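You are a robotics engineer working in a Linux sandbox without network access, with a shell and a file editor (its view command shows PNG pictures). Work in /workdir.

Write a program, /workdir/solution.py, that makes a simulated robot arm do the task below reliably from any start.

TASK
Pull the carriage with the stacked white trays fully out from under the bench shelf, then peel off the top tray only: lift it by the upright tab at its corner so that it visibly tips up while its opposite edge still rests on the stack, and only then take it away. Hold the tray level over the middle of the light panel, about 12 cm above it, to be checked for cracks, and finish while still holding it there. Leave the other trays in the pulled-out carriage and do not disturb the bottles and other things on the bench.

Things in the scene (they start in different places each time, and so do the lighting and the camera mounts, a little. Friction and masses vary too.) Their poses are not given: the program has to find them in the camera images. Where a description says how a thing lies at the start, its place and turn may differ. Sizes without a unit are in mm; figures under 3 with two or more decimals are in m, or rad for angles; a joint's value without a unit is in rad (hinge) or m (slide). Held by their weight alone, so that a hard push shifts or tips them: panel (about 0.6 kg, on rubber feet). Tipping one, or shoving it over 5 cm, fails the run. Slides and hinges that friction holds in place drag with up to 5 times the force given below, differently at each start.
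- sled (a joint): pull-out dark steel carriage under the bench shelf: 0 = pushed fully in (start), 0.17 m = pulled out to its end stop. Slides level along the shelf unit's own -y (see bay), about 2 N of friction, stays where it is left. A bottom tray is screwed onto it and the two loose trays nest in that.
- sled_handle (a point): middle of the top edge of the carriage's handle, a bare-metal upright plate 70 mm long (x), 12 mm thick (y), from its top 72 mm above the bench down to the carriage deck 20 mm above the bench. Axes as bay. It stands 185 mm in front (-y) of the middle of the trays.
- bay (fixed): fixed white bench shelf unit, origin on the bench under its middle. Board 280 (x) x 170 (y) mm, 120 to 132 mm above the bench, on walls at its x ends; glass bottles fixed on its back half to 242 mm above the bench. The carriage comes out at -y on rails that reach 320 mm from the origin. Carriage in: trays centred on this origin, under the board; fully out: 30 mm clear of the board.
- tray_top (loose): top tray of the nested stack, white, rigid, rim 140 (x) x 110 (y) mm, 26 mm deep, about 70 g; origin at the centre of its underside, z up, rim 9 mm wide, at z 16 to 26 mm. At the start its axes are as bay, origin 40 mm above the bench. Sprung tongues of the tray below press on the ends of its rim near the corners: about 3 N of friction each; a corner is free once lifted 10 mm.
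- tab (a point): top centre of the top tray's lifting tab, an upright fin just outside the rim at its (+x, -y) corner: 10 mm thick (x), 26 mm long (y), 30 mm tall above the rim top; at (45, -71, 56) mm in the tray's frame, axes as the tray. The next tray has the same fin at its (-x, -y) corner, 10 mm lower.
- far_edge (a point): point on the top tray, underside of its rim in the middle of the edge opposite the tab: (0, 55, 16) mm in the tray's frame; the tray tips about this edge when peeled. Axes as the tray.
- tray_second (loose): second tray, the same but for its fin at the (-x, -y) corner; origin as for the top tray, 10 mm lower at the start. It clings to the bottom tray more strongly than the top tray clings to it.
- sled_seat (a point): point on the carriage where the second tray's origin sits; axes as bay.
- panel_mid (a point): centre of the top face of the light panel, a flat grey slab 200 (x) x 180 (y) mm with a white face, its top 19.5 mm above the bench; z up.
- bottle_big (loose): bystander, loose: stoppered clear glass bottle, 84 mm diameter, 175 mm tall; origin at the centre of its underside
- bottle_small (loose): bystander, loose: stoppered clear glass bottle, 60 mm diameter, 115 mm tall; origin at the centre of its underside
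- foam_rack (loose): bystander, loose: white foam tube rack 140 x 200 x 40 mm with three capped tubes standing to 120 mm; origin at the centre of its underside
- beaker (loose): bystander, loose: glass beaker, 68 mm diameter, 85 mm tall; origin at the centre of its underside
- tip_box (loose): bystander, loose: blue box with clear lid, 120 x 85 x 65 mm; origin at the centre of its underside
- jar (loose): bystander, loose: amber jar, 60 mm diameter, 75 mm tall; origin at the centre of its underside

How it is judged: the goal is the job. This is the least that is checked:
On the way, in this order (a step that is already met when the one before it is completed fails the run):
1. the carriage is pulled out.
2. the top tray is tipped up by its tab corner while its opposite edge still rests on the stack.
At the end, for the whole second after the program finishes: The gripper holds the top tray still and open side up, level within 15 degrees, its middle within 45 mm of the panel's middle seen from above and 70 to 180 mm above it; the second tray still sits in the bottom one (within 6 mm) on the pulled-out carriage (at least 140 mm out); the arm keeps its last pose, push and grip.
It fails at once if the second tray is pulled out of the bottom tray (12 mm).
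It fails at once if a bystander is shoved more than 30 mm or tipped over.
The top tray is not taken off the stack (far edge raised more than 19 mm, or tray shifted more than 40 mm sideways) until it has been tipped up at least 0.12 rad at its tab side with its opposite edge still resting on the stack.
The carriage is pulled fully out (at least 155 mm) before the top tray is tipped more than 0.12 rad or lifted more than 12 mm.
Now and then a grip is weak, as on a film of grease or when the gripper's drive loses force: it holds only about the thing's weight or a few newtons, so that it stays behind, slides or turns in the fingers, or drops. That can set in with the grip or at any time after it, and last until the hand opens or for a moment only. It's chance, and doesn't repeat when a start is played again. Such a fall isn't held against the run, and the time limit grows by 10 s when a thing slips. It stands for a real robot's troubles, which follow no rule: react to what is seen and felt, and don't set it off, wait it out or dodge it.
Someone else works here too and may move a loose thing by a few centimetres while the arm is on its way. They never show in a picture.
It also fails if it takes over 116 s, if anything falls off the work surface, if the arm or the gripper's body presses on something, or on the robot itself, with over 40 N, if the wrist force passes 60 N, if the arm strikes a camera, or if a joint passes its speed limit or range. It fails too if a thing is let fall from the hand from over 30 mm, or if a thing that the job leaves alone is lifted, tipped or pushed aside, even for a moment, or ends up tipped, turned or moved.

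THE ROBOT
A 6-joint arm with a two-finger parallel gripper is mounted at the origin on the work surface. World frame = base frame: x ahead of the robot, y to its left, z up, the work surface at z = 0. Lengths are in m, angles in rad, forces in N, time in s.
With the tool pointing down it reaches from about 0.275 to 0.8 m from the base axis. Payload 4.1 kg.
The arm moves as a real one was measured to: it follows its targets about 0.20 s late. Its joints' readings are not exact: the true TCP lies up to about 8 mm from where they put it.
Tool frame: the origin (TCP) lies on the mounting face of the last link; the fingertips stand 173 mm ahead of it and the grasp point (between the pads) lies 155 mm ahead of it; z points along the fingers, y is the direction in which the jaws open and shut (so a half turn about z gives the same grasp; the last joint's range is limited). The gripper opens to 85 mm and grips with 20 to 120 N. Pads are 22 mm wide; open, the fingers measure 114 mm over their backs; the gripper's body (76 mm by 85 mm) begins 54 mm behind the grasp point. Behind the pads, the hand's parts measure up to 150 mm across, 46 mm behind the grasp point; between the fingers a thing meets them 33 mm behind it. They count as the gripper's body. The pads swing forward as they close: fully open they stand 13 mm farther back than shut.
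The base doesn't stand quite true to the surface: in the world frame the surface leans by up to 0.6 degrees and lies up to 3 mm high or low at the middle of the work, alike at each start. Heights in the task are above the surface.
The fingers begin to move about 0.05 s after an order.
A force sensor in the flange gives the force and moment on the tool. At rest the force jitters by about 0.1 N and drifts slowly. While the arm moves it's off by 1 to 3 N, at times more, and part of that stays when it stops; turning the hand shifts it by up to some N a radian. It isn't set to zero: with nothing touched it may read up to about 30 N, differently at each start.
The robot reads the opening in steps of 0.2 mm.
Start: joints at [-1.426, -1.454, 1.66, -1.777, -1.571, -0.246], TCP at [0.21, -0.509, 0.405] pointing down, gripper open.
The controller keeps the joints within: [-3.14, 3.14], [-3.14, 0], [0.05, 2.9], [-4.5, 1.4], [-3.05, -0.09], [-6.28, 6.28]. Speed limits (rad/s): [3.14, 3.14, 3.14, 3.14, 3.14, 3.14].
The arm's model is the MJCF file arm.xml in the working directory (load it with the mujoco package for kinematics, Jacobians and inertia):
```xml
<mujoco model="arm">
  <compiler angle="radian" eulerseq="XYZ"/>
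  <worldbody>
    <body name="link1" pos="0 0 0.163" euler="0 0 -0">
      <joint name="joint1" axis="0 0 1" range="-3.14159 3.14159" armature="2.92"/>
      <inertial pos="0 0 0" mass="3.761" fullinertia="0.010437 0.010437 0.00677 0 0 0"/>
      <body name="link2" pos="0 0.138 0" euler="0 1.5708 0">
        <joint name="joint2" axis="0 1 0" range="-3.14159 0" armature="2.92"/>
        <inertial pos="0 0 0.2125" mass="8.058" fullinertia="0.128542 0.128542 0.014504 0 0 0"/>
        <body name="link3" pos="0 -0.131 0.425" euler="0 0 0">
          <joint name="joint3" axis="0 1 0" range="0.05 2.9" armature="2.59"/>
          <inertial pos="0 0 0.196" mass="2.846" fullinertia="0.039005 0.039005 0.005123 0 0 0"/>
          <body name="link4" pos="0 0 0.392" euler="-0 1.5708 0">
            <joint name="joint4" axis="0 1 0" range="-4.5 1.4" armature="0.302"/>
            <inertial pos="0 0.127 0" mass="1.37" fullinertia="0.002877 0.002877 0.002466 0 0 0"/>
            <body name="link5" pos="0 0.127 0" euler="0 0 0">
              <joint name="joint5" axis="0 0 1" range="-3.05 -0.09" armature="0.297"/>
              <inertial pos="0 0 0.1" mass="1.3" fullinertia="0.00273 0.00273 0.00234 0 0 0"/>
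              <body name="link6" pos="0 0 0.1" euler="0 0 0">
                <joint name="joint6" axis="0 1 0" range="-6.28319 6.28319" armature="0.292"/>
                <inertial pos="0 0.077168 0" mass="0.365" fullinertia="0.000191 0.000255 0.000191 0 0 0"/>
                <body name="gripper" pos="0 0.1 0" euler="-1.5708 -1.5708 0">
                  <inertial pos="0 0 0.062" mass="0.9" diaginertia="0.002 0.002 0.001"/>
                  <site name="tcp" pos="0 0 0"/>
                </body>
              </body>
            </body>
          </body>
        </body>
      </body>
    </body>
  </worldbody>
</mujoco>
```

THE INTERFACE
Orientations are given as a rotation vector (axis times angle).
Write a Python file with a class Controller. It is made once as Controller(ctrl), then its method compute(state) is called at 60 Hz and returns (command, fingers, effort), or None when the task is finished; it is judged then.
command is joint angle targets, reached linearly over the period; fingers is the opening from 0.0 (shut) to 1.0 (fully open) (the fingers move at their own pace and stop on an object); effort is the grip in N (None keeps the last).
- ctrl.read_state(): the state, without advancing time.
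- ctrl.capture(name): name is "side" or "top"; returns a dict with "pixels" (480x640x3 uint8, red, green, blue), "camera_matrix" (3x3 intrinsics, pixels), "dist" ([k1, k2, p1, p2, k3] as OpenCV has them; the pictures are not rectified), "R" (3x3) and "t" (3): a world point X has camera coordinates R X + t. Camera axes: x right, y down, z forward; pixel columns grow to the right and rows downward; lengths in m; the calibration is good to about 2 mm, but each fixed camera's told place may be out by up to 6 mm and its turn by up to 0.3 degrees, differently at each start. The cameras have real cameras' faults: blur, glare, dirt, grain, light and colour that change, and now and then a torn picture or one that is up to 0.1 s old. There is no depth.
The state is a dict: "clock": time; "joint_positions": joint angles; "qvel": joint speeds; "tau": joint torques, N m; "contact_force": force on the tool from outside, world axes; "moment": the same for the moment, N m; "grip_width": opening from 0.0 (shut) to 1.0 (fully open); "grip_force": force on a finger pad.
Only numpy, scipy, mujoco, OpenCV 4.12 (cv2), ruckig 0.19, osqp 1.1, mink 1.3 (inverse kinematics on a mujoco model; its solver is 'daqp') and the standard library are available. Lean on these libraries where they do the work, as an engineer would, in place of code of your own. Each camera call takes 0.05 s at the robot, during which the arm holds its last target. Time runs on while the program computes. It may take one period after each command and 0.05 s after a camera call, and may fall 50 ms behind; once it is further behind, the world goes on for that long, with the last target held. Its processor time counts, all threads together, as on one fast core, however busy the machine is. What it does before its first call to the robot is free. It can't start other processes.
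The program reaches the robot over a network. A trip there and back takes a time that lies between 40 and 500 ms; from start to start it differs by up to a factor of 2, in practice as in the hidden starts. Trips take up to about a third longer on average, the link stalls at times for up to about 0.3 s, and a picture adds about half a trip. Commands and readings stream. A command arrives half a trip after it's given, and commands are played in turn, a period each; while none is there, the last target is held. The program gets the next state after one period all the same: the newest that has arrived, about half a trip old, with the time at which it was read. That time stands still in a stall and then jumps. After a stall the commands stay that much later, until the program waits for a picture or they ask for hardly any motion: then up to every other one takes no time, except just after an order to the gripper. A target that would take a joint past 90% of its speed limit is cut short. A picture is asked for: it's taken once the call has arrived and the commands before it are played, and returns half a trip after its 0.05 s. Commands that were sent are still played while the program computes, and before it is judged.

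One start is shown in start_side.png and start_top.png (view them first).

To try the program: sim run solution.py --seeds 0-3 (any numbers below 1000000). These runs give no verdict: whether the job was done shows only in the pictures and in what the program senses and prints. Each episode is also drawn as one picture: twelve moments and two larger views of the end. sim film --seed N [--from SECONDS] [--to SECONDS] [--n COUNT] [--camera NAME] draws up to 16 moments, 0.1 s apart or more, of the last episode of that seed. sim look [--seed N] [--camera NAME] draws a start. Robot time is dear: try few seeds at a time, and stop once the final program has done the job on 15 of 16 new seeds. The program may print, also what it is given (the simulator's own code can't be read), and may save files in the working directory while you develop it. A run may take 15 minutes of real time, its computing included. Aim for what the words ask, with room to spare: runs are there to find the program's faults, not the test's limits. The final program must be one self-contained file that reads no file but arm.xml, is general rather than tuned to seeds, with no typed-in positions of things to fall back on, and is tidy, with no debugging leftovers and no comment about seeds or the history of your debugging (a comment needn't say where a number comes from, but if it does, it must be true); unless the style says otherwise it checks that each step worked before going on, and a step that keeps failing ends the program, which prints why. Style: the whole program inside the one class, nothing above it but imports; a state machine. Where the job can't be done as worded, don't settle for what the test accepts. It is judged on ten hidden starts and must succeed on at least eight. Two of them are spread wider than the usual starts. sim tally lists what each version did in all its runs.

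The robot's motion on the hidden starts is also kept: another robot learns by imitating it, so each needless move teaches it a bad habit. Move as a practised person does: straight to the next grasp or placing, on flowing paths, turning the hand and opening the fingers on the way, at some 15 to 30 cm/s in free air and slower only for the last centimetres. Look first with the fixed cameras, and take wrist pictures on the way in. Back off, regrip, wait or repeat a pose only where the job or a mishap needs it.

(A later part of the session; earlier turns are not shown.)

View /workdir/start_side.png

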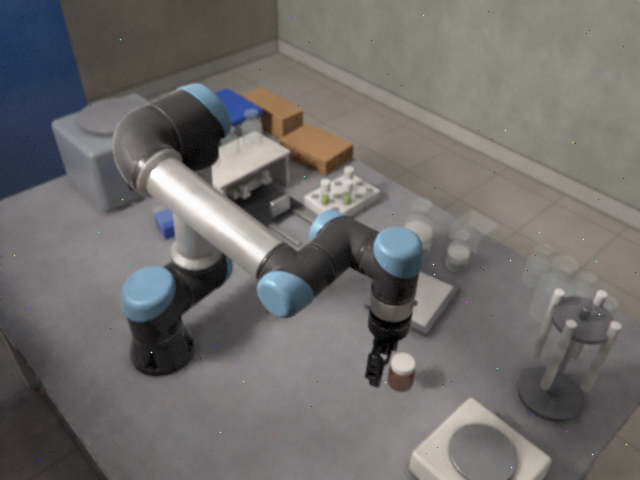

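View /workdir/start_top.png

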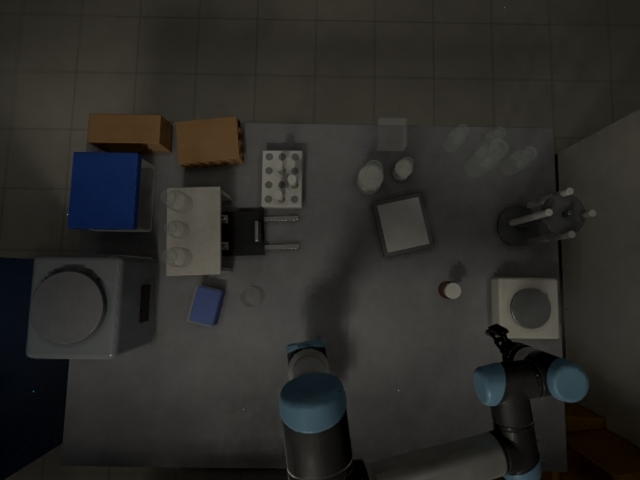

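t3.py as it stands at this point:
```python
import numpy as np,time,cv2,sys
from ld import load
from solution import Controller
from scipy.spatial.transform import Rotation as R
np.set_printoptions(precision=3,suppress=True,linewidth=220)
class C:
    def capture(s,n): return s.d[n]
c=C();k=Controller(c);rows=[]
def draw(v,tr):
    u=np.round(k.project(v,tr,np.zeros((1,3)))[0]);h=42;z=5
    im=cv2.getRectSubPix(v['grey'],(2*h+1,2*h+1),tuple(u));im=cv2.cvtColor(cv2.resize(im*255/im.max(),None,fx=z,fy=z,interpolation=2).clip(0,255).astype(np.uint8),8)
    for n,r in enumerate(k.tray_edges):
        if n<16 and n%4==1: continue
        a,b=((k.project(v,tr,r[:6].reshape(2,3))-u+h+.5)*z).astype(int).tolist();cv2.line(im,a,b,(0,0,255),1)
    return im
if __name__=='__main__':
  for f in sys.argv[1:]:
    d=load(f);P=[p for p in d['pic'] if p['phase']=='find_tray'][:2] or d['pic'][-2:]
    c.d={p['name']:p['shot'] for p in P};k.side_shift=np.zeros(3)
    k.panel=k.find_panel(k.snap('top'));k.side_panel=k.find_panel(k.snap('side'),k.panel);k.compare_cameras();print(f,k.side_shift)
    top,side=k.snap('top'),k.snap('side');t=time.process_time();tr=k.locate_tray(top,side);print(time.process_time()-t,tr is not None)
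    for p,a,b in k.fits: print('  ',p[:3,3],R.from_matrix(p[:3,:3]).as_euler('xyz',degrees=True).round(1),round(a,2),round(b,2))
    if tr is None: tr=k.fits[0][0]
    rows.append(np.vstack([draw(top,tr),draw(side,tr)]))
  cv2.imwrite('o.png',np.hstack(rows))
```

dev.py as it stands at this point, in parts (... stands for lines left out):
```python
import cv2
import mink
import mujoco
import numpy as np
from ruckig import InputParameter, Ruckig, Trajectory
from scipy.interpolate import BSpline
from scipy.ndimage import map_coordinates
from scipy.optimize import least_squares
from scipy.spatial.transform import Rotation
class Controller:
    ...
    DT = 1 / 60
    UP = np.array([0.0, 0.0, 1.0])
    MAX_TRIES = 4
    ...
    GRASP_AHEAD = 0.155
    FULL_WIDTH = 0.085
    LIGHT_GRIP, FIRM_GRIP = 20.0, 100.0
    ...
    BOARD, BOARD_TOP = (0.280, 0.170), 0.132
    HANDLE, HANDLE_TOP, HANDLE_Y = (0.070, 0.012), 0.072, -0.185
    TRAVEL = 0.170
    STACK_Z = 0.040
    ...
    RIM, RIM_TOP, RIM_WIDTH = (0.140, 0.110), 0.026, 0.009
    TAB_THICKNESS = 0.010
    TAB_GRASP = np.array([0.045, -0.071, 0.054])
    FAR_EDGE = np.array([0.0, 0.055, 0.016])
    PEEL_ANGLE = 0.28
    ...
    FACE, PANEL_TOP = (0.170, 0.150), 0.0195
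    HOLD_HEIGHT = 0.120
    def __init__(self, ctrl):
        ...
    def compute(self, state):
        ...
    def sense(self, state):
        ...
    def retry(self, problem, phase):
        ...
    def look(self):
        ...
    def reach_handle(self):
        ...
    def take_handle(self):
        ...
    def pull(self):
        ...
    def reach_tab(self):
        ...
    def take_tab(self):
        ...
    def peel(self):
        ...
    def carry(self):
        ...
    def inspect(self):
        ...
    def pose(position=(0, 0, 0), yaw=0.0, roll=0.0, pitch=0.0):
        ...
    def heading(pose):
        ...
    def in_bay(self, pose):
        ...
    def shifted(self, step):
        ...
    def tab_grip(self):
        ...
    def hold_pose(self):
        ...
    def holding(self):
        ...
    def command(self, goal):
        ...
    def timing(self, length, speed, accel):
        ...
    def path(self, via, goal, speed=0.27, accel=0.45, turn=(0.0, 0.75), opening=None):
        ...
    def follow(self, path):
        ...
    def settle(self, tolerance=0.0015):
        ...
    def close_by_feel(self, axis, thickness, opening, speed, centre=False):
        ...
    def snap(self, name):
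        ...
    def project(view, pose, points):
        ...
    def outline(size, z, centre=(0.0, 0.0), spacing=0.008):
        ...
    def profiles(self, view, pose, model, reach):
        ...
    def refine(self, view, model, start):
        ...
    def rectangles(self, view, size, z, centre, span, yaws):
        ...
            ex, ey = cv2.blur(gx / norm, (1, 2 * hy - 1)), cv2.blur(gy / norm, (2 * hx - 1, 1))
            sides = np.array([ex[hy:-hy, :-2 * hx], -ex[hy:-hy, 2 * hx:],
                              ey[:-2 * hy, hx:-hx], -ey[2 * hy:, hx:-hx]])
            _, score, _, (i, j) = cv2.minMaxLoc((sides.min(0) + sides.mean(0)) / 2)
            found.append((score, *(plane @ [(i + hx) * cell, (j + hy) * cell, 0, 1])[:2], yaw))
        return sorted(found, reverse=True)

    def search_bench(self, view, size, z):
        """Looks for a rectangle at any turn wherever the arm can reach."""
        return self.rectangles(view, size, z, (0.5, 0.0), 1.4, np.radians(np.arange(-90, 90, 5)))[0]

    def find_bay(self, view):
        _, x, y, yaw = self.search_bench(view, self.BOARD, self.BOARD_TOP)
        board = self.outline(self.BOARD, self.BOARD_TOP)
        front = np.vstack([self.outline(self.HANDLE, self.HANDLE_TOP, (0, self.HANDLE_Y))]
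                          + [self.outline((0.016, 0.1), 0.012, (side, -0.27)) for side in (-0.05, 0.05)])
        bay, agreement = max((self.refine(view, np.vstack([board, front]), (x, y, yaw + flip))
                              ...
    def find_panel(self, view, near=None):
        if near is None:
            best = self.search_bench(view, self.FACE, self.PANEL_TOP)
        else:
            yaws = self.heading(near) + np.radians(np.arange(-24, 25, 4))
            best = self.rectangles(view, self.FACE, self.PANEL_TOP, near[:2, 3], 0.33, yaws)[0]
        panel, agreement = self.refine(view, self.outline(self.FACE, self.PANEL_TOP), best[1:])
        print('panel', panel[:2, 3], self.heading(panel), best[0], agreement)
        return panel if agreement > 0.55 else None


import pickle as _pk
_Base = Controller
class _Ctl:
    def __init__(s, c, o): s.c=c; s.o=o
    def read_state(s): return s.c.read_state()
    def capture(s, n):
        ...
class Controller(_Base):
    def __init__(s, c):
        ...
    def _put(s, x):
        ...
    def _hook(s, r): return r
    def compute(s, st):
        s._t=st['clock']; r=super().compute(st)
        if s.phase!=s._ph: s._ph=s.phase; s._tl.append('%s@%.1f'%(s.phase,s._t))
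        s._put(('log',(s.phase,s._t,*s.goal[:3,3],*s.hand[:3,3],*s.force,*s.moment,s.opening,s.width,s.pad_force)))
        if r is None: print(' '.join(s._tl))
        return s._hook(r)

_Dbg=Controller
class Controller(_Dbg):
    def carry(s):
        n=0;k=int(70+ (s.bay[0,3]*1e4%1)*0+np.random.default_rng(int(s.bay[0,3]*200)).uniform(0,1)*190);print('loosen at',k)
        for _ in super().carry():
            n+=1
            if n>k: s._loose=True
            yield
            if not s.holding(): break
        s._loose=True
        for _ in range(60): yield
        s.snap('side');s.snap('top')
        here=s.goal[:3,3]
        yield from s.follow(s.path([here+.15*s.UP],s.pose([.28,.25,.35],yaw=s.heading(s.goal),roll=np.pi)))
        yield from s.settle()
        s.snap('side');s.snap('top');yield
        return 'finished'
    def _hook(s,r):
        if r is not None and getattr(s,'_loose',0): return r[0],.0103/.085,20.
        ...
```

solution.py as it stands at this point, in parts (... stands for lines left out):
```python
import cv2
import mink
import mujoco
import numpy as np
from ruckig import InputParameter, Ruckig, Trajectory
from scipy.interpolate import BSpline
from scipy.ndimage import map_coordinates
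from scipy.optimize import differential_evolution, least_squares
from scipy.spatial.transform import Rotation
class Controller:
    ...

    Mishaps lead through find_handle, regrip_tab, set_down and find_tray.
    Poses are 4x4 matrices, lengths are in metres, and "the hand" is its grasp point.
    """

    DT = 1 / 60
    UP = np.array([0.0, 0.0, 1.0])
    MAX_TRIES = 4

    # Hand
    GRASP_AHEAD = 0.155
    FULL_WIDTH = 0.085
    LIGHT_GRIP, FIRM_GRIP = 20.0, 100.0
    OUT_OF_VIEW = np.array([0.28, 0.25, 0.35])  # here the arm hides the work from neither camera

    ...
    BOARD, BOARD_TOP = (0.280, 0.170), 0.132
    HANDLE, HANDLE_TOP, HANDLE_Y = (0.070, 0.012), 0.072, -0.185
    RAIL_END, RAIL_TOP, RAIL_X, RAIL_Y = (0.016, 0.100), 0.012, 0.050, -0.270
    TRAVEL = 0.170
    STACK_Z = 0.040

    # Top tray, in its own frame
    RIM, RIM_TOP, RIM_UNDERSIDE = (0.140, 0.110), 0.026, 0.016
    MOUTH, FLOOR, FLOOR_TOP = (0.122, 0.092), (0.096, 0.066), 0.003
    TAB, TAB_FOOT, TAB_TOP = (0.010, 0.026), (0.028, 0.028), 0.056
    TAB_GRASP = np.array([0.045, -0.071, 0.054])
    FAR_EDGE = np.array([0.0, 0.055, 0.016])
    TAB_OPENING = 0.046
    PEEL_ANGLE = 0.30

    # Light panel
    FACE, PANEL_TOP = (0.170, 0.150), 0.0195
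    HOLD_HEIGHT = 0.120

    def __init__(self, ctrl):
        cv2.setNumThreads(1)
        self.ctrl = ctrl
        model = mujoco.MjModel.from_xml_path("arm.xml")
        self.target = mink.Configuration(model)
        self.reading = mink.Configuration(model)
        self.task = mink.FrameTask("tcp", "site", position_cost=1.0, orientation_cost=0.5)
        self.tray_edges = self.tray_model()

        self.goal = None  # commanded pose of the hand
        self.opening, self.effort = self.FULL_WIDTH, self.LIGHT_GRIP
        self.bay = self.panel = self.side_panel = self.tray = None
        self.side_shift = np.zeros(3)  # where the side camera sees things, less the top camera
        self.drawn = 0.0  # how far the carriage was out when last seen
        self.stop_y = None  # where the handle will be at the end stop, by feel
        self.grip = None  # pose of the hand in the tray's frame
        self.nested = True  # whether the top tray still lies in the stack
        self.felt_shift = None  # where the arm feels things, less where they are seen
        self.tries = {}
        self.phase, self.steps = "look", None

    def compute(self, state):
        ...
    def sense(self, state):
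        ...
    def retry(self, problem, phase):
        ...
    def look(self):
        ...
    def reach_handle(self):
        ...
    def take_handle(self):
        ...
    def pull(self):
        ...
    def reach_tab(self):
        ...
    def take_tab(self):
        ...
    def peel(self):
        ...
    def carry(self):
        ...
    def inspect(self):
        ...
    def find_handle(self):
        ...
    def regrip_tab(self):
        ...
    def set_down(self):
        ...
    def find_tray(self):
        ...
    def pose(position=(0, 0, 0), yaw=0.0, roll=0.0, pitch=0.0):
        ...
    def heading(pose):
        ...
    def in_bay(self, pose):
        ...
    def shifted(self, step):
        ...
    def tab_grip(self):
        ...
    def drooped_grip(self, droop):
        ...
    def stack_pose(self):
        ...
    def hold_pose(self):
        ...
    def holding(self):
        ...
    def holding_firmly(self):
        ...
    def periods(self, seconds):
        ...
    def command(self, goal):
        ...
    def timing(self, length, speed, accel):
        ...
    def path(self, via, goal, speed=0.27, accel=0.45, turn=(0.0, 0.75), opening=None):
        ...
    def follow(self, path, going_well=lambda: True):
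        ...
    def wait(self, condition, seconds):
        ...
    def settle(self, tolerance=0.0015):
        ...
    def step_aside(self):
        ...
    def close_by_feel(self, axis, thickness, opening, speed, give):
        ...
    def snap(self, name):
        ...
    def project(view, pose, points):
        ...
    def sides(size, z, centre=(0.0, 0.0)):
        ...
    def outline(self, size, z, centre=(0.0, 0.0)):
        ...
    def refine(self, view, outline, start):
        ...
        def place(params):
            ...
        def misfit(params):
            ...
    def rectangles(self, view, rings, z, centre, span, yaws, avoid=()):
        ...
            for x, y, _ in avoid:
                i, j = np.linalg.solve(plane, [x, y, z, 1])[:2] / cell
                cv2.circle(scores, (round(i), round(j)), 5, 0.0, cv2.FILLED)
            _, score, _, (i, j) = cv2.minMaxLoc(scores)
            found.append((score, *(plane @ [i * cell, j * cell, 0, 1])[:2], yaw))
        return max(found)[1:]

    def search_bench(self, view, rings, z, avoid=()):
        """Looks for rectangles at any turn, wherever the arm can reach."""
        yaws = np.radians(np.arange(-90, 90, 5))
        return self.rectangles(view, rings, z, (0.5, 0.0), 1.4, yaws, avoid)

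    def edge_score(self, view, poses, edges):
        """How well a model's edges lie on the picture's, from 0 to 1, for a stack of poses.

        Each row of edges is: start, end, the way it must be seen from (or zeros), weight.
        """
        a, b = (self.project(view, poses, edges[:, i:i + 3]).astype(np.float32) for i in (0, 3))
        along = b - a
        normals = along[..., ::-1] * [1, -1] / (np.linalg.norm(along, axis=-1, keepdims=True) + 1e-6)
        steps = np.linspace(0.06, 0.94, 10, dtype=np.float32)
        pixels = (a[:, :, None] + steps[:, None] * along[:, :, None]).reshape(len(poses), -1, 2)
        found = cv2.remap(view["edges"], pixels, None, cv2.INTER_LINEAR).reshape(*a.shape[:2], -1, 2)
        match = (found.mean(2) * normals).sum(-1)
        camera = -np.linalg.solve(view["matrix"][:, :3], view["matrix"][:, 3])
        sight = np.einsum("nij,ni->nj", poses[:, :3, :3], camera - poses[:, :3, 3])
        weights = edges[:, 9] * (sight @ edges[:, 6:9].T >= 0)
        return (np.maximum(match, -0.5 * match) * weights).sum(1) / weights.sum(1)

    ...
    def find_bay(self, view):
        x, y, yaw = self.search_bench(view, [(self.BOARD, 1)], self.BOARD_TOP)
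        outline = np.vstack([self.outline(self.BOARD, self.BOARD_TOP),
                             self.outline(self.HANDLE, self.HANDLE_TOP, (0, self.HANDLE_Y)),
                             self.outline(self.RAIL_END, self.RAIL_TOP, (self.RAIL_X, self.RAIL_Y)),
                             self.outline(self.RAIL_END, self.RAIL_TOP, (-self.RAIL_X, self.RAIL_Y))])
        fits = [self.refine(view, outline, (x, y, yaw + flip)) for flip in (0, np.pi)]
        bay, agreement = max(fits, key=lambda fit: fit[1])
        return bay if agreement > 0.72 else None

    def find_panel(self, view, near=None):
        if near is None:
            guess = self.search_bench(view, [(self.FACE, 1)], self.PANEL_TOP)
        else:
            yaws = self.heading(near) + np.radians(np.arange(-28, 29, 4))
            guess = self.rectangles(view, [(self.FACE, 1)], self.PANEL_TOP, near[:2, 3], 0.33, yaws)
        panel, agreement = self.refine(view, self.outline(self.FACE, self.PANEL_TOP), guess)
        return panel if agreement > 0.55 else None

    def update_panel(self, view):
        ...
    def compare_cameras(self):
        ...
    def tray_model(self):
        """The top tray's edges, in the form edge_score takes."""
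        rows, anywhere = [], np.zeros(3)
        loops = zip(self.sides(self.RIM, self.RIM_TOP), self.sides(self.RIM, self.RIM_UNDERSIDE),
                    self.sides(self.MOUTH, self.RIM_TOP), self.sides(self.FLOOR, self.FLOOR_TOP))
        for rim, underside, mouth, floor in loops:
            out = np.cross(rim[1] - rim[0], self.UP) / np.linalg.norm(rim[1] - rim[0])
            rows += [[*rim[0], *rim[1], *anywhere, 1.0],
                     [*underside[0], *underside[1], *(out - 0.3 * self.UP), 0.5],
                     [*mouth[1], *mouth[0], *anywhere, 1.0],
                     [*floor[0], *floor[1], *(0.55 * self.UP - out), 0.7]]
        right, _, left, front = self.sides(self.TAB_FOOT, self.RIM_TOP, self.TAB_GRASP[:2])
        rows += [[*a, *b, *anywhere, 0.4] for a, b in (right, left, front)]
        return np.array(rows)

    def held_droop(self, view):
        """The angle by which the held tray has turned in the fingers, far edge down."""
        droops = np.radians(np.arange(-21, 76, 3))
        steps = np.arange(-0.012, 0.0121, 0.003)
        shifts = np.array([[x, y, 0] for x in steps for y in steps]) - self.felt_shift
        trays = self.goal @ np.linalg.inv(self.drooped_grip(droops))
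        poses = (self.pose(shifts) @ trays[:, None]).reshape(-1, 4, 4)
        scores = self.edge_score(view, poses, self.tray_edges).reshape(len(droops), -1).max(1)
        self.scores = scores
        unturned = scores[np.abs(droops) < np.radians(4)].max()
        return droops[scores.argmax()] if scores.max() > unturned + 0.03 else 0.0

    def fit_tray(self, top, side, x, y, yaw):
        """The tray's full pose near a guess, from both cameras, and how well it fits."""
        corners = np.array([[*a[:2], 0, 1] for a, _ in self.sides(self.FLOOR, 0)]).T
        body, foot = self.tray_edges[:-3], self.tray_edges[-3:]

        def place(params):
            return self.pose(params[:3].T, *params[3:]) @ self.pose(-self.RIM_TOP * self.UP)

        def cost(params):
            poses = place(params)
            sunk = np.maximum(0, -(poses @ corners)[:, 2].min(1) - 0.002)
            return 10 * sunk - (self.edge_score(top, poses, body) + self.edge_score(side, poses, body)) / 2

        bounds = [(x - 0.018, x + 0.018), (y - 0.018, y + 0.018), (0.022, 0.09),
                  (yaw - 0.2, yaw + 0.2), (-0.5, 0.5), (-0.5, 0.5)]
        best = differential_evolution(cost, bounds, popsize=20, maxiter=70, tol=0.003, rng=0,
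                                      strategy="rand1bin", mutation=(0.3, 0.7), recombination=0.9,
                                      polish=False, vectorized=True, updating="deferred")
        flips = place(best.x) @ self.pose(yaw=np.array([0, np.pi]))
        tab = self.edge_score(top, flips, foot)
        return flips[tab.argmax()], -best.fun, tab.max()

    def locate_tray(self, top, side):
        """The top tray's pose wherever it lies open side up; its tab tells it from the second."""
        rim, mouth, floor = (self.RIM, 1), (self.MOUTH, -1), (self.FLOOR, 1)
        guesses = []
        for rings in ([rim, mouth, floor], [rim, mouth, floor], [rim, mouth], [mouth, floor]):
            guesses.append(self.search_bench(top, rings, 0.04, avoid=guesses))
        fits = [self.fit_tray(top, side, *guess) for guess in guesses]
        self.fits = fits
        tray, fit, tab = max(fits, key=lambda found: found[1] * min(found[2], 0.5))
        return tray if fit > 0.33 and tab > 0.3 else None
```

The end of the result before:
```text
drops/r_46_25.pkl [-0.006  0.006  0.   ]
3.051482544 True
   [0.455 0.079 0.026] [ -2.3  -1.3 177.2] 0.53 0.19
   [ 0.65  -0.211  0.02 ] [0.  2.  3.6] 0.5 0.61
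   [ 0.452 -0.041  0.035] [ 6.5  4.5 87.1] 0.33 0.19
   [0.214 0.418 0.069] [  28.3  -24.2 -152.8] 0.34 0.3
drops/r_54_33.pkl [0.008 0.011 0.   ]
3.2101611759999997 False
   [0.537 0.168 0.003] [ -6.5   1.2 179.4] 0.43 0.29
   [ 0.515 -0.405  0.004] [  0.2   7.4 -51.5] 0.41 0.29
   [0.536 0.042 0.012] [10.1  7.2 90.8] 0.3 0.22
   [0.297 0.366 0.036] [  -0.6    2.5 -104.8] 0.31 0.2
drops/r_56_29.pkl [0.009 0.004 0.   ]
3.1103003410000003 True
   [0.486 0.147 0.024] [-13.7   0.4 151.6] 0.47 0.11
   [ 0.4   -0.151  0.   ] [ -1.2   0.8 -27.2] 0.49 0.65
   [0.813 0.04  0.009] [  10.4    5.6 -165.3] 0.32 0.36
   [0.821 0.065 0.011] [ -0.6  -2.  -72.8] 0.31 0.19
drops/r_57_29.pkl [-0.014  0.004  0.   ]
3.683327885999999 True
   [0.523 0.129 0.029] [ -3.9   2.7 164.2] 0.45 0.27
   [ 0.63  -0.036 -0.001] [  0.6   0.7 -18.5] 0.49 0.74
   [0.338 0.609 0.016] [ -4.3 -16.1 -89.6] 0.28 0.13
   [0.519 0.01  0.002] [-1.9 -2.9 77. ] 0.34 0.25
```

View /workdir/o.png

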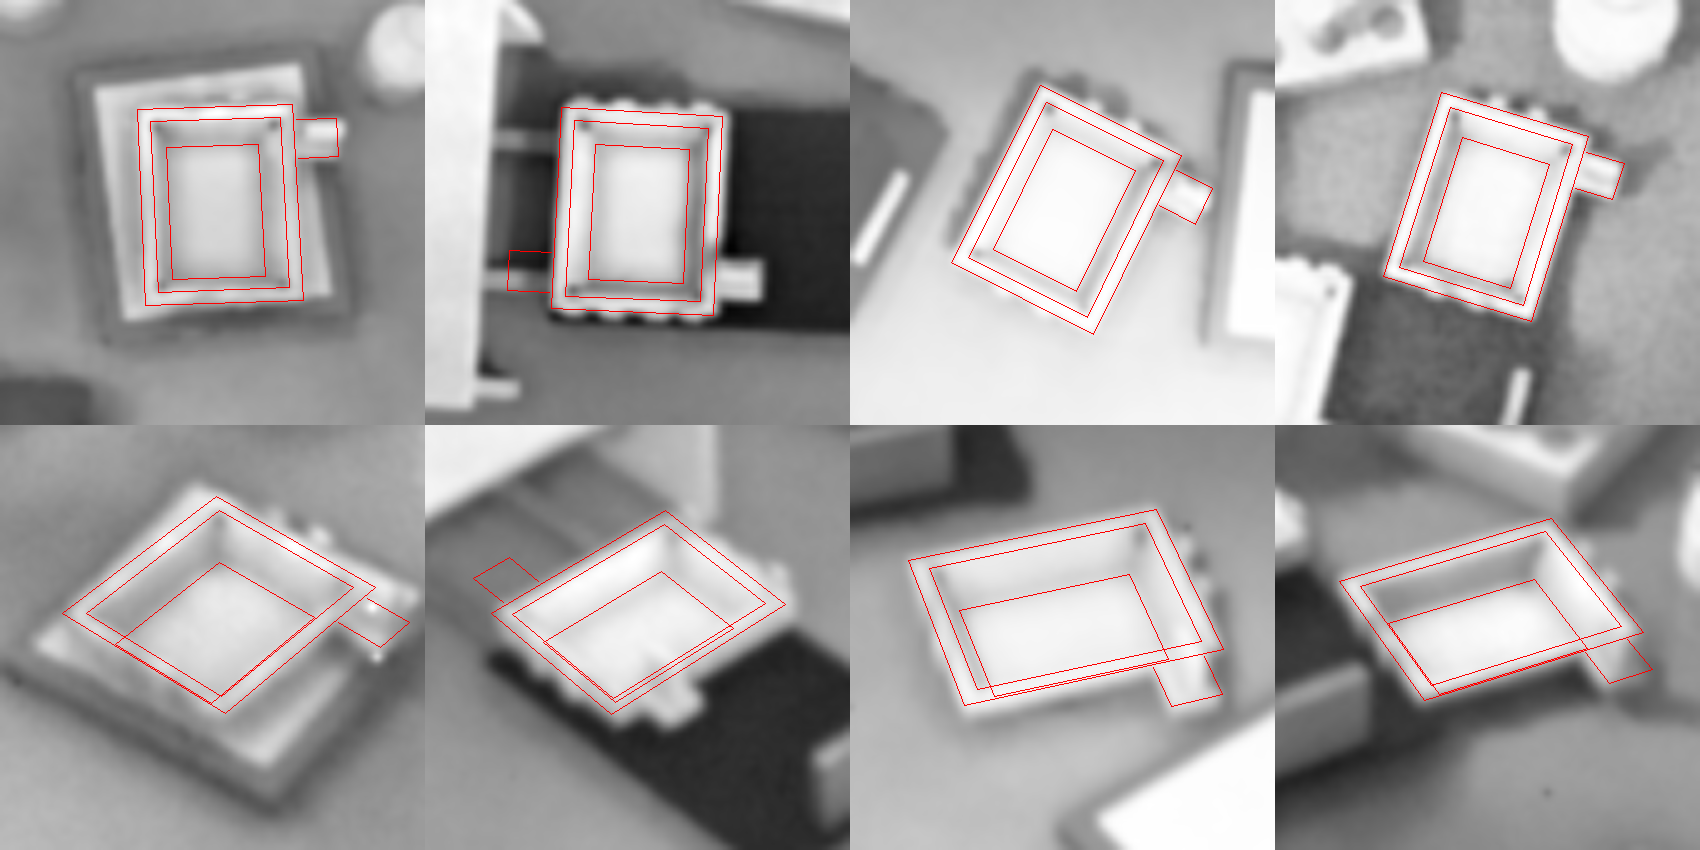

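```bash
cd /workdir; python - <<'E'
s=open('solution.py').read()
def rep(a,b):
    global s
    assert s.count(a)==1,a
    s=s.replace(a,b)
rep("        body, foot = self.tray_edges[:-3], self.tray_edges[-3:]\n","")
rep("            return 10 * sunk - (self.edge_score(top, poses, body) + self.edge_score(side, poses, body)) / 2\n","            return 10 * sunk - sum(self.edge_score(v, poses, self.tray_edges) for v in (top, side)) / 2\n")
rep("""        flips = place(best.x) @ self.pose(yaw=np.array([0, np.pi]))
        tab = self.edge_score(top, flips, foot)
        return flips[tab.argmax()], -best.fun, tab.max()
""","""        return -best.fun, place(best.x)

    def tab_score(self, top, tray):
        \"\"\"How clearly the tab's foot shows where the top tray, lying so, would have it.\"\"\"
        return self.edge_score(top, self.nudges(0.006) @ tray, self.foot_edges).max()
""")
i=s.index("    def locate_tray")
s=s[:i]+'''    def locate_tray(self, top, side):
        """The top tray's pose, if it lies open side up: off the stack, or else still in it."""
        rim, mouth, floor = (self.RIM, 1), (self.MOUTH, -1), (self.FLOOR, 1)
        stack = self.stack_pose()
        guesses = [(*stack[:2, 3], 0.0)]
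        for rings in ([rim, mouth, floor], [rim, mouth], [mouth, floor]):
            guesses.append(self.search_bench(top, rings, 0.04, avoid=guesses))
        fits = [self.fit_tray(top, side, *guess) for guess in guesses[1:]]
        self.fits = fits
        fits = [(score, tray) for score, tray in fits if np.linalg.norm((tray - stack)[:2, 3]) > 0.02]
        score, tray = max(fits, key=lambda fit: fit[0], default=(0.0, None))
        if score > 0.36:
            tray = max(tray, tray @ self.pose(yaw=np.pi), key=lambda way: self.tab_score(top, way))
            if self.tab_score(top, tray) > 0.35:
                return tray
        return stack if self.tab_score(top, stack) > 0.4 else None
'''
rep("""        right, _, left, front = self.sides(self.TAB_FOOT, self.RIM_TOP, self.TAB_GRASP[:2])
        rows += [[*a, *b, *anywhere, 0.4] for a, b in (right, left, front)]
        return np.array(rows)
""","""        right, _, left, front = self.sides(self.TAB_FOOT, self.RIM_TOP, self.TAB_GRASP[:2])
        return np.array(rows), np.array([[*a, *b, *anywhere, 0.4] for a, b in (right, left, front)])

    def nudges(self, reach):
        \"\"\"A grid of small level shifts, 3 mm apart.\"\"\"
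        steps = np.arange(-reach, reach + 1e-4, 0.003)
        return self.pose(np.array([[x, y, 0] for x in steps for y in steps]))
""")
rep("The top tray's edges, in the form","The edges of the top tray's body and of its tab's foot, in the form")
rep("self.tray_edges = self.tray_model()","self.tray_edges, self.foot_edges = self.tray_model()")
rep("""        steps = np.arange(-0.012, 0.0121, 0.003)
        shifts = np.array([[x, y, 0] for x in steps for y in steps]) - self.felt_shift
        trays = self.goal @ np.linalg.inv(self.drooped_grip(droops))
        poses = (self.pose(shifts) @ trays[:, None]).reshape(-1, 4, 4)
        scores = self.edge_score(view, poses, self.tray_edges).reshape(len(droops), -1).max(1)
""","""        trays = self.pose(-self.felt_shift) @ self.goal @ np.linalg.inv(self.drooped_grip(droops))
        poses = (self.nudges(0.012) @ trays[:, None]).reshape(-1, 4, 4)
        edges = np.vstack([self.tray_edges, self.foot_edges])
        scores = self.edge_score(view, poses, edges).reshape(len(droops), -1).max(1)
""")
open('solution.py','w').write(s)
s=open('t3.py').read()
s=s.replace("for p,a,b in k.fits: print(","print('stack tab',k.tab_score(top,k.stack_pose()))\n    for a,p in k.fits: b=max(k.tab_score(top,p),k.tab_score(top,p@k.pose(yaw=np.pi)));print(").replace("tr=k.fits[0][0]","tr=k.fits[0][1]").replace("enumerate(k.tray_edges)","enumerate(np.vstack([k.tray_edges,k.foot_edges]))").replace("k.side_shift=np.zeros(3)","k.side_shift=np.zeros(3);k.bay=d['bay'][0]")
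open('t3.py','w').write(s)
E
python t3.py drops/*
```

View /workdir/o.png

```text
drops/r_46_25.pkl [-0.006  0.006  0.   ]
2.630971078 True
stack tab 0.15884096000375414
   [ 0.65  -0.211  0.02 ] [0.  2.  3.6] 0.5 0.68
   [ 0.452 -0.041  0.035] [ 6.5  4.5 87.1] 0.33 0.22
   [0.214 0.418 0.069] [-28.3  24.2  27.2] 0.34 0.45
drops/r_54_33.pkl [0.008 0.011 0.   ]
2.517329514 True
stack tab 0.1447983513826937
   [ 0.515 -0.405  0.004] [  0.2   7.4 -51.5] 0.41 0.41
   [0.536 0.042 0.012] [-10.1  -7.2 -89.2] 0.3 0.23
   [0.297 0.366 0.036] [ 0.6 -2.5 75.2] 0.31 0.23
drops/r_56_29.pkl [0.009 0.004 0.   ]
2.4221647639999997 True
stack tab 0.10529117938900512
   [ 0.4   -0.151  0.   ] [ -1.2   0.8 -27.2] 0.49 0.65
   [0.813 0.04  0.009] [-10.4  -5.6  14.7] 0.32 0.37
   [0.821 0.065 0.011] [ -0.6  -2.  -72.8] 0.31 0.22
drops/r_57_29.pkl [-0.014  0.004  0.   ]
2.5770904120000004 True
stack tab 0.1743270936565456
   [ 0.63  -0.036 -0.001] [  0.6   0.7 -18.5] 0.49 0.74
   [0.338 0.609 0.016] [ -4.3 -16.1 -89.6] 0.28 0.27
   [0.519 0.01  0.002] [-1.9 -2.9 77. ] 0.34 0.28
```

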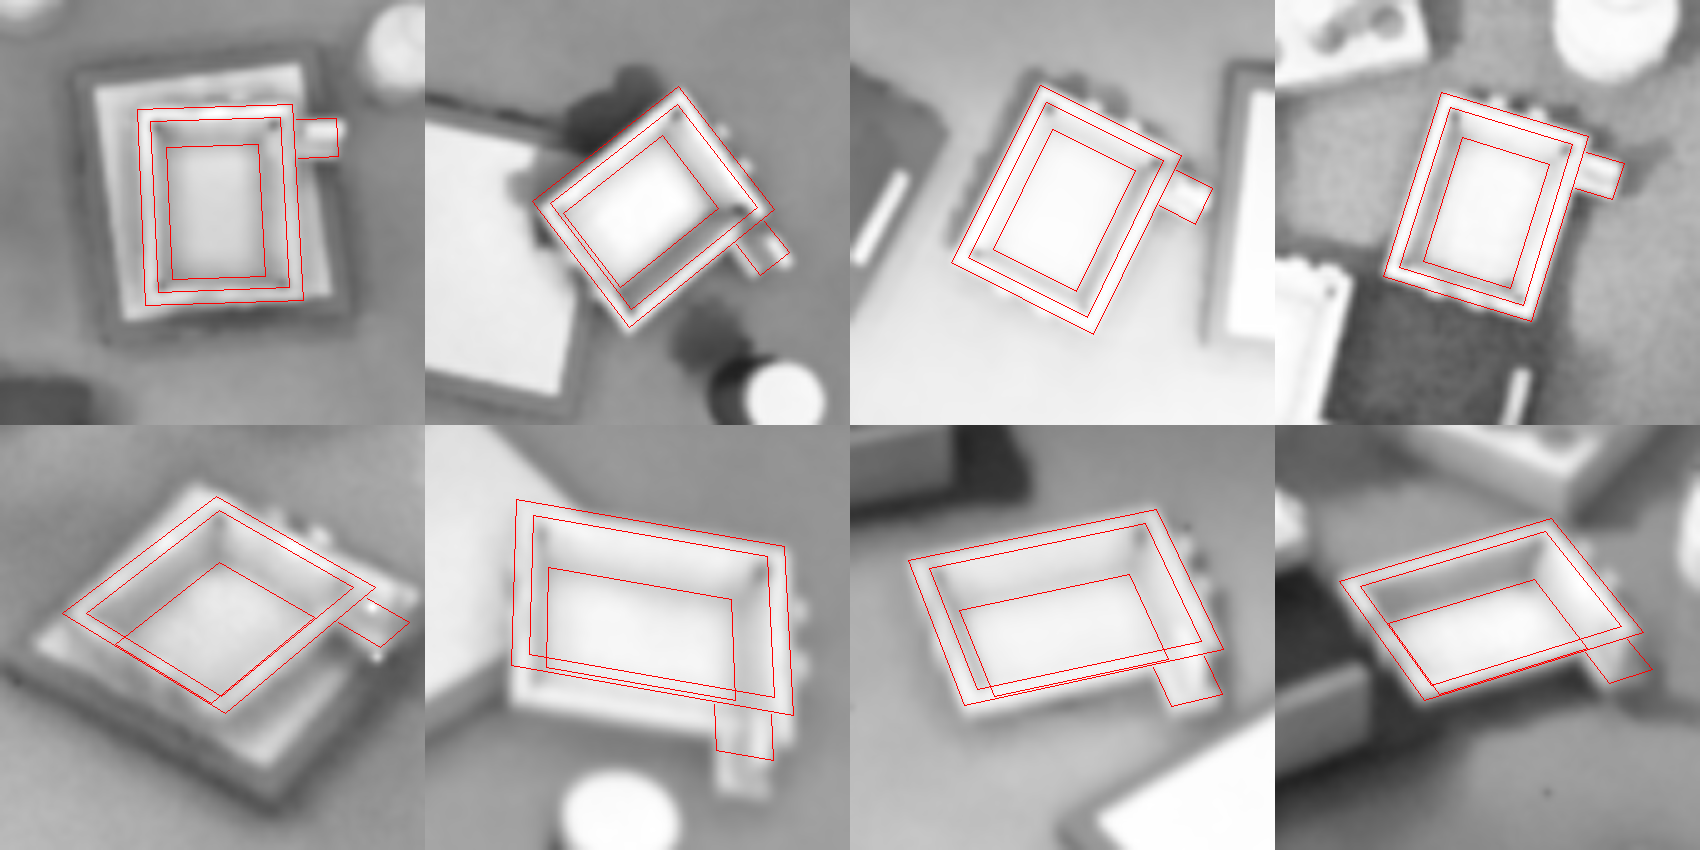

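```bash
cd /workdir; python - <<'E'
s=open('solution.py').read()
def rep(a,b):
    global s
    assert s.count(a)==1,a
    s=s.replace(a,b)
rep("def fit_tray(self, top, side, x, y, yaw):","def fit_tray(self, views, edges, guess, seed=0):")
rep("        corners = np.array([[*a[:2], 0, 1]","        x, y, yaw = guess\n        corners = np.array([[*a[:2], 0, 1]")
rep("sum(self.edge_score(v, poses, self.tray_edges) for v in (top, side)) / 2","np.mean([self.edge_score(view, poses, edges) for view in views], axis=0)")
rep("rng=0","rng=seed")
rep("self.fit_tray(top, side, *guess)","self.fit_tray((top, side), self.tray_edges, guess)")
rep("""            if self.tab_score(top, tray) > 0.35:
""","""            guess = (*(tray @ [0, 0, self.RIM_TOP, 1])[:2], self.heading(tray))
            edges = np.vstack([self.tray_edges, self.foot_edges])
            fits = [self.fit_tray((top, side), edges, guess, seed) for seed in range(4)]
            self.fits = self.fits + fits
            _, tray = max(fits, key=lambda fit: fit[0])
            if self.tab_score(top, tray) > 0.35:
""")
open('solution.py','w').write(s)
E
python t3.py drops/*
```

```text
drops/r_46_25.pkl [-0.006  0.006  0.   ]
4.497624376 True
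stack tab 0.15884096000375414
   [ 0.65  -0.211  0.02 ] [0.  2.  3.6] 0.5 0.68
   [ 0.452 -0.041  0.035] [ 6.5  4.5 87.1] 0.33 0.22
   [0.214 0.418 0.069] [-28.3  24.2  27.2] 0.34 0.45
   [ 0.65  -0.211  0.019] [0.4 2.2 3.5] 0.5 0.67
   [ 0.65  -0.211  0.019] [0.1 2.  3.2] 0.5 0.68
   [ 0.65  -0.211  0.019] [0.3 1.9 3.1] 0.5 0.68
   [ 0.65  -0.211  0.019] [0.3 2.1 3.5] 0.5 0.67
drops/r_54_33.pkl [0.008 0.011 0.   ]
5.446918344 True
stack tab 0.1447983513826937
   [ 0.515 -0.405  0.004] [  0.2   7.4 -51.5] 0.41 0.41
   [0.536 0.042 0.012] [-10.1  -7.2 -89.2] 0.3 0.23
   [0.297 0.366 0.036] [ 0.6 -2.5 75.2] 0.31 0.23
   [ 0.516 -0.406  0.007] [  9.9   3.9 -50.7] 0.41 0.42
   [ 0.516 -0.406  0.007] [ 10.    4.1 -50.7] 0.4 0.42
   [ 0.516 -0.405  0.007] [  9.8   4.6 -50.3] 0.41 0.42
   [ 0.516 -0.406  0.007] [  9.8   4.2 -50.5] 0.4 0.42
drops/r_56_29.pkl [0.009 0.004 0.   ]
4.760299497000002 True
stack tab 0.10529117938900512
   [ 0.4   -0.151  0.   ] [ -1.2   0.8 -27.2] 0.49 0.65
   [0.813 0.04  0.009] [-10.4  -5.6  14.7] 0.32 0.37
   [0.821 0.065 0.011] [ -0.6  -2.  -72.8] 0.31 0.22
   [ 0.4   -0.151 -0.   ] [  0.3   1.2 -27.3] 0.5 0.66
   [ 0.4   -0.151  0.   ] [ -0.1   1.  -27.1] 0.5 0.66
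   [ 0.4   -0.151  0.   ] [ -0.1   1.4 -27.2] 0.5 0.66
   [ 0.4   -0.151 -0.   ] [  0.1   1.1 -27.1] 0.5 0.65
drops/r_57_29.pkl [-0.014  0.004  0.   ]
4.922298626 True
stack tab 0.1743270936565456
   [ 0.63  -0.036 -0.001] [  0.6   0.7 -18.5] 0.49 0.74
   [0.338 0.609 0.016] [ -4.3 -16.1 -89.6] 0.28 0.27
   [0.519 0.01  0.002] [-1.9 -2.9 77. ] 0.34 0.28
   [ 0.629 -0.036 -0.001] [  1.3   0.6 -18.6] 0.5 0.74
   [ 0.629 -0.036 -0.001] [  0.4   1.3 -19.1] 0.5 0.72
   [ 0.629 -0.036 -0.001] [  1.    0.8 -19. ] 0.5 0.72
   [ 0.629 -0.036 -0.001] [  1.    0.7 -18.7] 0.5 0.74
```

```bash
cd /workdir; python - <<'E'
s=open('solution.py').read()
def rep(a,b):
    global s
    assert s.count(a)==1,a
    s=s.replace(a,b)
rep(", guess, seed=0):",", guess):");rep("rng=seed","rng=0")
rep("""            edges = np.vstack([self.tray_edges, self.foot_edges])
            fits = [self.fit_tray((top, side), edges, guess, seed) for seed in range(4)]
            self.fits = self.fits + fits
            _, tray = max(fits, key=lambda fit: fit[0])
""","""            _, tray = self.fit_tray((top, side), np.vstack([self.tray_edges, self.foot_edges]), guess)
""")
rep("self.search_bench(top, rings, 0.04, avoid=guesses))","self.rectangles(top, rings, 0.04, halfway, 0.9, self.ANY_YAW, guesses))")
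rep("        guesses = [(*stack","        halfway = (stack + self.panel)[:2, 3] / 2\n        guesses = [(*stack")
i=s.index("    def search_bench");j=s.index("    def edge_score")
s=s[:i]+'''    def search_bench(self, view, size, z):
        """Looks for a bright rectangle at any turn, wherever the arm can reach."""
        return self.rectangles(view, [(size, 1)], z, (0.5, 0.0), 1.4, self.ANY_YAW)

'''+s[j:]
rep("[(self.BOARD, 1)]","self.BOARD");rep("search_bench(view, [(self.FACE, 1)]","search_bench(view, self.FACE")
rep("    MAX_TRIES = 4\n","    ANY_YAW = np.radians(np.arange(-90, 90, 5))\n    MAX_TRIES = 4\n")
open('solution.py','w').write(s)
s=open('dbg_tail.py').read()
s=s.replace("    def _hook","""    def held_droop(s,v):
        r=super().held_droop(v);print('droop',round(np.degrees(r)),'peak',s.scores.argmax()*3-21,' '.join('%d'%(x*100) for x in s.scores));return r
    def update_panel(s,v):
        p=s.panel;super().update_panel(v);print('panel',None if s.panel is p else np.round((s.panel-p)[:2,3]*1e3,1),'side',np.round(s.side_shift[:2]*1e3,1),'felt',np.round(s.felt_shift[:2]*1e3,1))
    def locate_tray(s,a,b):
        r=super().locate_tray(a,b);print('tray',None if r is None else (r[:3,3].round(3),Rotation.from_matrix(r[:3,:3]).as_euler('xyz',degrees=True).round()),[round(f[0],2) for f in s.fits],'stack',round(s.tab_score(a,s.stack_pose()),2));return r
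    def _hook""")
open('dbg_tail.py','w').write(s)
E
rm data/r_*; cat solution.py dbg_tail.py > dev.py; sim run dev.py --seeds 12-17 | grep -v drawn
```

```text
seed 12: ran (24.47 s, 0.17 s of it while the program computed)
  peaks (forces smoothed over 0.04 s; joint_speed as a share of its limit): {'wrist_N': 25.59, 'joint_speed': 0.54}
  printed:
    /workdir/data/r_50_43.pkl
    panel [0. 0.] side [0. 0.] felt [ 5.2 -0.9]
    droop 0 peak 3 19 20 21 22 23 24 27 30 31 30 27 21 19 20 19 19 20 22 23 21 21 23 23 15 13 13 12 11 11 9 8 6 5
    panel [-0.3 -0.3] side [-1.9 -0.4] felt [ 5.2 -0.9]
    Done: the top tray is held level over the light panel.
    look@0.0 reach_handle@0.0 take_handle@5.4 pull@7.0 reach_tab@10.9 take_tab@13.7 peel@16.1 carry@17.8 inspect@22.1 finished@22.7
seed 13: ran (27.19 s, 0.12 s of it while the program computed)
  peaks (forces smoothed over 0.04 s; joint_speed as a share of its limit): {'wrist_N': 26.39, 'joint_speed': 0.54}; upsets: ['panel was moved 32 mm at 2.8 s']
  printed:
    /workdir/data/r_50_39.pkl
    panel [-17.4 -27.1] side [0. 0.] felt [-3.4 -5.7]
    droop 0 peak 0 20 18 19 23 31 35 36 42 40 34 28 22 17 16 17 16 14 14 15 14 14 14 13 13 12 13 12 13 13 14 14 14 15
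    panel [0.  0.1] side [-13.4  -7.2] felt [-3.4 -5.7]
    Done: the top tray is held level over the light panel.
    look@0.0 reach_handle@0.0 take_handle@5.5 pull@7.2 reach_tab@12.6 take_tab@15.8 peel@18.5 carry@20.4 inspect@24.6 finished@25.4
seed 14: ran (22.0 s, 0.11 s of it while the program computed)
  peaks (forces smoothed over 0.04 s; joint_speed as a share of its limit): {'wrist_N': 27.75, 'joint_speed': 0.57}
  printed:
    /workdir/data/r_50_26.pkl
    panel [0.  0.1] side [0. 0.] felt [ 6.8 -6. ]
    droop 0 peak 3 21 23 23 23 23 29 31 32 35 33 30 28 24 19 20 19 20 23 26 25 23 22 22 20 15 15 14 10 9 8 9 9 10
    panel [-0.4 -0. ] side [-1.1 -5.5] felt [ 6.8 -6. ]
    Done: the top tray is held level over the light panel.
    look@0.0 reach_handle@0.0 take_handle@4.5 pull@6.0 reach_tab@9.7 take_tab@12.5 peel@14.7 carry@16.4 inspect@19.8 finished@20.3
seed 15: ran (29.39 s, 0.07 s of it while the program computed)
  peaks (forces smoothed over 0.04 s; joint_speed as a share of its limit): {'wrist_N': 29.96, 'joint_speed': 0.57}
  printed:
    /workdir/data/r_50_31.pkl
    panel [ 0. -0.] side [0. 0.] felt [ 4.3 -2.7]
    Trying again: the tab slips from the fingers.
    droop 0 peak -3 22 22 23 25 27 31 32 31 32 31 28 22 22 19 19 21 24 28 28 24 20 23 23 17 16 15 13 13 13 12 11 13 14
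    panel [0.  0.1] side [-5.4 -4.5] felt [ 4.3 -2.7]
    Done: the top tray is held level over the light panel.
    look@0.0 reach_handle@0.0 take_handle@5.2 pull@7.2 reach_tab@11.4 take_tab@14.5 peel@17.3 regrip_tab@17.7 take_tab@18.7 peel@21.1 carry@23.1 inspect@26.7 finished@27.6
seed 16: ran (22.45 s, 0.07 s of it while the program computed)
  peaks (forces smoothed over 0.04 s; joint_speed as a share of its limit): {'wrist_N': 29.07, 'joint_speed': 0.55}; upsets: ['panel was moved 20 mm at 2.0 s']
  printed:
    /workdir/data/r_50_28.pkl
    panel [19.6 -4. ] side [0. 0.] felt [10.7  4.8]
    droop 0 peak -3 16 17 20 24 26 28 30 29 28 25 25 25 23 20 19 16 15 17 19 19 21 23 23 20 17 16 16 13 11 9 9 10 9
    panel [-0.3 -0.4] side [9.5 1.6] felt [10.7  4.8]
    Done: the top tray is held level over the light panel.
    look@0.0 reach_handle@0.0 take_handle@4.7 pull@6.2 reach_tab@9.9 take_tab@12.6 peel@14.8 carry@16.5 inspect@20.2 finished@20.8
seed 17: ran (23.74 s, 0.13 s of it while the program computed)
  peaks (forces smoothed over 0.04 s; joint_speed as a share of its limit): {'wrist_N': 22.86, 'joint_speed': 0.54}
  printed:
    /workdir/data/r_56_36.pkl
    panel [ 0.1 -0. ] side [0. 0.] felt [12.1 -4.8]
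    droop 0 peak 0 21 19 19 19 32 33 33 35 35 29 26 21 17 16 15 14 11 13 13 12 14 12 12 13 14 15 14 16 14 14 15 16 17
    panel [-0.3  0. ] side [ 5.8 -6.8] felt [12.1 -4.8]
    Done: the top tray is held level over the light panel.
    look@0.0 reach_handle@0.0 take_handle@5.2 pull@6.8 reach_tab@10.6 take_tab@13.3 peel@15.7 carry@17.5 inspect@21.4 finished@22.1
6 run
```

```bash
cd /workdir; sed -i 's/TAB_OPENING = 0.046/TAB_OPENING = 0.052/' solution.py; mkdir -p held; cp data/r_* held/; cat > mk.py <<'E'
import sys
phase,lo,hi,dur,w=sys.argv[1:6]
open('dev.py','w').write(open('solution.py').read()+open('dbg_tail.py').read()+f'''
_Dbg=Controller
class Controller(_Dbg):
    _n=0;_k=None
    def _hook(s,r):
        if r is None: return r
        if s.phase=='{phase}' and s._k is None:
            s._k=int(np.random.default_rng(int(s.bay[0,3]*200)+int(s.bay[1,3]*200)).uniform({lo},{hi}));print('loosen at',s._k)
        if s._k is not None:
            s._n+=1
            if s._k<s._n<=s._k+{dur}: return r[0],{w}/85,r[2]
        return r
''')
E
python mk.py carry 20 200 30 10.4; sim run dev.py --seeds 18-22 | grep -v drawn
```

```text
seed 18: ran (32.66 s, 2.87 s of it while the program computed)
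  peaks (forces smoothed over 0.04 s; joint_speed as a share of its limit): {'wrist_N': 27.9, 'joint_speed': 0.56}; upsets: ['panel was moved 35 mm at 19.2 s']
  printed:
    /workdir/data/r_53_32.pkl
    panel [-0.3 -0. ] side [0. 0.] felt [ 4.5 -0.9]
    loosen at 161
    droop 18 peak 18 14 14 15 15 16 18 19 20 21 22 22 20 23 25 25 23 22 21 22 23 24 23 19 15 12 11 10 10 11 13 14 15 15
    panel [30.9 17.5] side [-2.7  3.5] felt [ 4.5 -0.9]
    Trying again: the tray has dropped.
    panel [-0.3 -1. ] side [-2.7  3.5] felt [ 4.5 -0.9]
    tray None [np.float64(0.4), np.float64(0.33), np.float64(0.31)] stack 0.09
    Trying again: the tray is not to be found open side up.
    panel [0.  0.1] side [-2.7  3.5] felt [ 4.5 -0.9]
    tray None [np.float64(0.4), np.float64(0.33), np.float64(0.31)] stack 0.11
    Trying again: the tray is not to be found open side up.
    panel [-0. -0.] side [-2.7  3.5] felt [ 4.5 -0.9]
    tray None [np.float64(0.4), np.float64(0.33), np.float64(0.31)] stack 0.1
    Trying again: the tray is not to be found open side up.
    panel [-0.  0.] side [-2.7  3.5] felt [ 4.5 -0.9]
    tray None [np.float64(0.4), np.float64(0.33), np.float64(0.31)] stack 0.1
    Giving up after 4 tries: the tray is not to be found open side up.
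    look@0.0 reach_handle@0.0 take_handle@5.0 pull@6.5 reach_tab@10.0 take_tab@12.7 peel@15.2 carry@16.9 inspect@20.2 find_tray@20.8 finished@29.4
seed 19: ran (48.11 s, 0.88 s of it while the program computed)
  peaks (forces smoothed over 0.04 s; joint_speed as a share of its limit): {'wrist_N': 25.19, 'joint_speed': 0.55}
  printed:
    /workdir/data/r_53_38.pkl
    panel [ 0.1 -0. ] side [0. 0.] felt [-0.4 -1.6]
    loosen at 49
    Trying again: the tray has dropped.
    panel [0. 0.] side [-7. -3.] felt [-0.4 -1.6]
    tray (array([0.492, 0.219, 0.04 ]), array([  0.,   0., -13.])) [np.float64(0.38), np.float64(0.31), np.float64(0.35)] stack 0.71
    Trying again: the grip on the tab is weak.
    droop 0 peak -3 16 18 21 24 25 28 28 27 24 22 19 19 20 20 19 17 16 19 22 25 26 26 28 25 24 24 22 18 15 15 12 8 7
    panel [-0.1 -0.1] side [-7. -3.] felt [-0.4 -1.6]
    Done: the top tray is held level over the light panel.
    look@0.0 reach_handle@0.0 take_handle@5.7 pull@7.4 reach_tab@11.4 take_tab@14.5 peel@17.8 carry@19.7 find_tray@22.8 take_tab@32.2 regrip_tab@35.3 take_tab@36.2 peel@38.8 carry@40.7 inspect@45.3 finished@46.2
seed 20: ran (39.82 s, 2.73 s of it while the program computed)
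  peaks (forces smoothed over 0.04 s; joint_speed as a share of its limit): {'wrist_N': 27.53, 'joint_speed': 0.56}; upsets: ['panel was moved 26 mm at 2.9 s']
  printed:
    /workdir/data/r_53_21.pkl
    panel [-21.3  15.8] side [0. 0.] felt [5.9 2.8]
    loosen at 198
    droop 0 peak 0 21 25 30 33 34 36 39 39 36 35 32 30 29 26 26 27 25 28 30 31 31 26 27 29 28 26 24 23 21 19 18 18 17
    panel [-0.2 -0.1] side [0.6 2.1] felt [5.9 2.8]
    Trying again: the tray hangs badly in the fingers.
    panel [0.3 0.9] side [0.6 2.1] felt [5.9 2.8]
    tray None [np.float64(0.51), np.float64(0.33), np.float64(0.31)] stack 0.11
    Trying again: the tray is not to be found open side up.
    panel [0.1 0.1] side [0.6 2.1] felt [5.9 2.8]
    tray None [np.float64(0.5), np.float64(0.33), np.float64(0.31)] stack 0.11
    Trying again: the tray is not to be found open side up.
    panel [-0.1 -0.1] side [0.6 2.1] felt [5.9 2.8]
    tray None [np.float64(0.51), np.float64(0.33), np.float64(0.3)] stack 0.11
    Trying again: the tray is not to be found open side up.
    panel [0.1 0. ] side [0.6 2.1] felt [5.9 2.8]
    tray None [np.float64(0.5), np.float64(0.33), np.float64(0.31)] stack 0.12
    Giving up after 4 tries: the tray is not to be found open side up.
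    look@0.0 reach_handle@0.0 take_handle@4.8 pull@6.5 reach_tab@10.4 take_tab@13.5 peel@16.3 carry@18.2 inspect@21.6 set_down@22.4 find_tray@24.9 finished@35.9
seed 21: ran (39.92 s, 0.86 s of it while the program computed)
  peaks (forces smoothed over 0.04 s; joint_speed as a share of its limit): {'wrist_N': 21.93, 'joint_speed': 0.54}
  printed:
    /workdir/data/r_56_31.pkl
    panel [0. 0.] side [0. 0.] felt [ 0.1 -6.9]
    loosen at 32
    Trying again: the tray has dropped.
    panel [ 0. -0.] side [0. 0.] felt [ 0.1 -6.9]
    tray (array([0.568, 0.139, 0.04 ]), array([0., 0., 1.])) [np.float64(0.49), np.float64(0.29), np.float64(0.28)] stack 0.59
    Trying again: the fingers close on the tab's foot.
    droop 0 peak 3 16 17 16 17 19 26 31 39 41 36 29 22 20 19 22 17 15 14 14 15 15 15 14 13 13 13 11 12 13 13 12 13 11
    panel None side [0. 0.] felt [ 0.1 -6.9]
    Done: the top tray is held level over the light panel.
    look@0.0 reach_handle@0.0 take_handle@4.9 pull@6.4 reach_tab@9.9 take_tab@12.5 peel@14.8 carry@16.4 find_tray@18.8 take_tab@27.4 regrip_tab@28.7 take_tab@30.1 peel@32.1 carry@33.8 inspect@37.8 finished@38.3
seed 22: ran (67.98 s, 1.2 s of it while the program computed)
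  peaks (forces smoothed over 0.04 s; joint_speed as a share of its limit): {'wrist_N': 26.99, 'joint_speed': 0.56}
  printed:
    /workdir/data/r_44_38.pkl
    panel [-0.  0.] side [0. 0.] felt [6. 2.]
    Trying again: the tab slips from the fingers.
    Trying again: the tab slips from the fingers.
    Trying again: the fingers close on the tab's foot.
    Trying again: the tab slips from the fingers.
    loosen at 32
    Trying again: the tray has dropped.
    panel [-0. -0.] side [-1.4  3.3] felt [6. 2.]
    tray (array([0.438, 0.205, 0.04 ]), array([0., 0., 1.])) [np.float64(0.36), np.float64(0.27), np.float64(0.28)] stack 0.7
    Trying again: the fingers close on the tab's foot.
    droop 0 peak 0 24 23 22 26 30 36 41 49 45 34 28 21 18 19 18 15 13 14 13 13 13 13 14 16 14 13 14 15 17 19 19 18 17
    panel [ 0.3 -0.2] side [-1.4  3.3] felt [6. 2.]
    Done: the top tray is held level over the light panel.
    look@0.0 reach_handle@0.0 take_handle@5.2 pull@7.0 reach_tab@11.1 take_tab@14.1 peel@16.9 regrip_tab@17.9 take_tab@19.7 peel@22.3 regrip_tab@24.2 take_tab@26.6 regrip_tab@28.1 take_tab@30.0 peel@32.6 regrip_tab@33.9 take_tab@35.9 peel@38.5 carry@40.5 find_tray@43.4 take_tab@53.2 regrip_tab@54.8 take_tab@56.7 peel@59.2 carry@61.1 inspect@65.4 finished@66.2
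5 run
```

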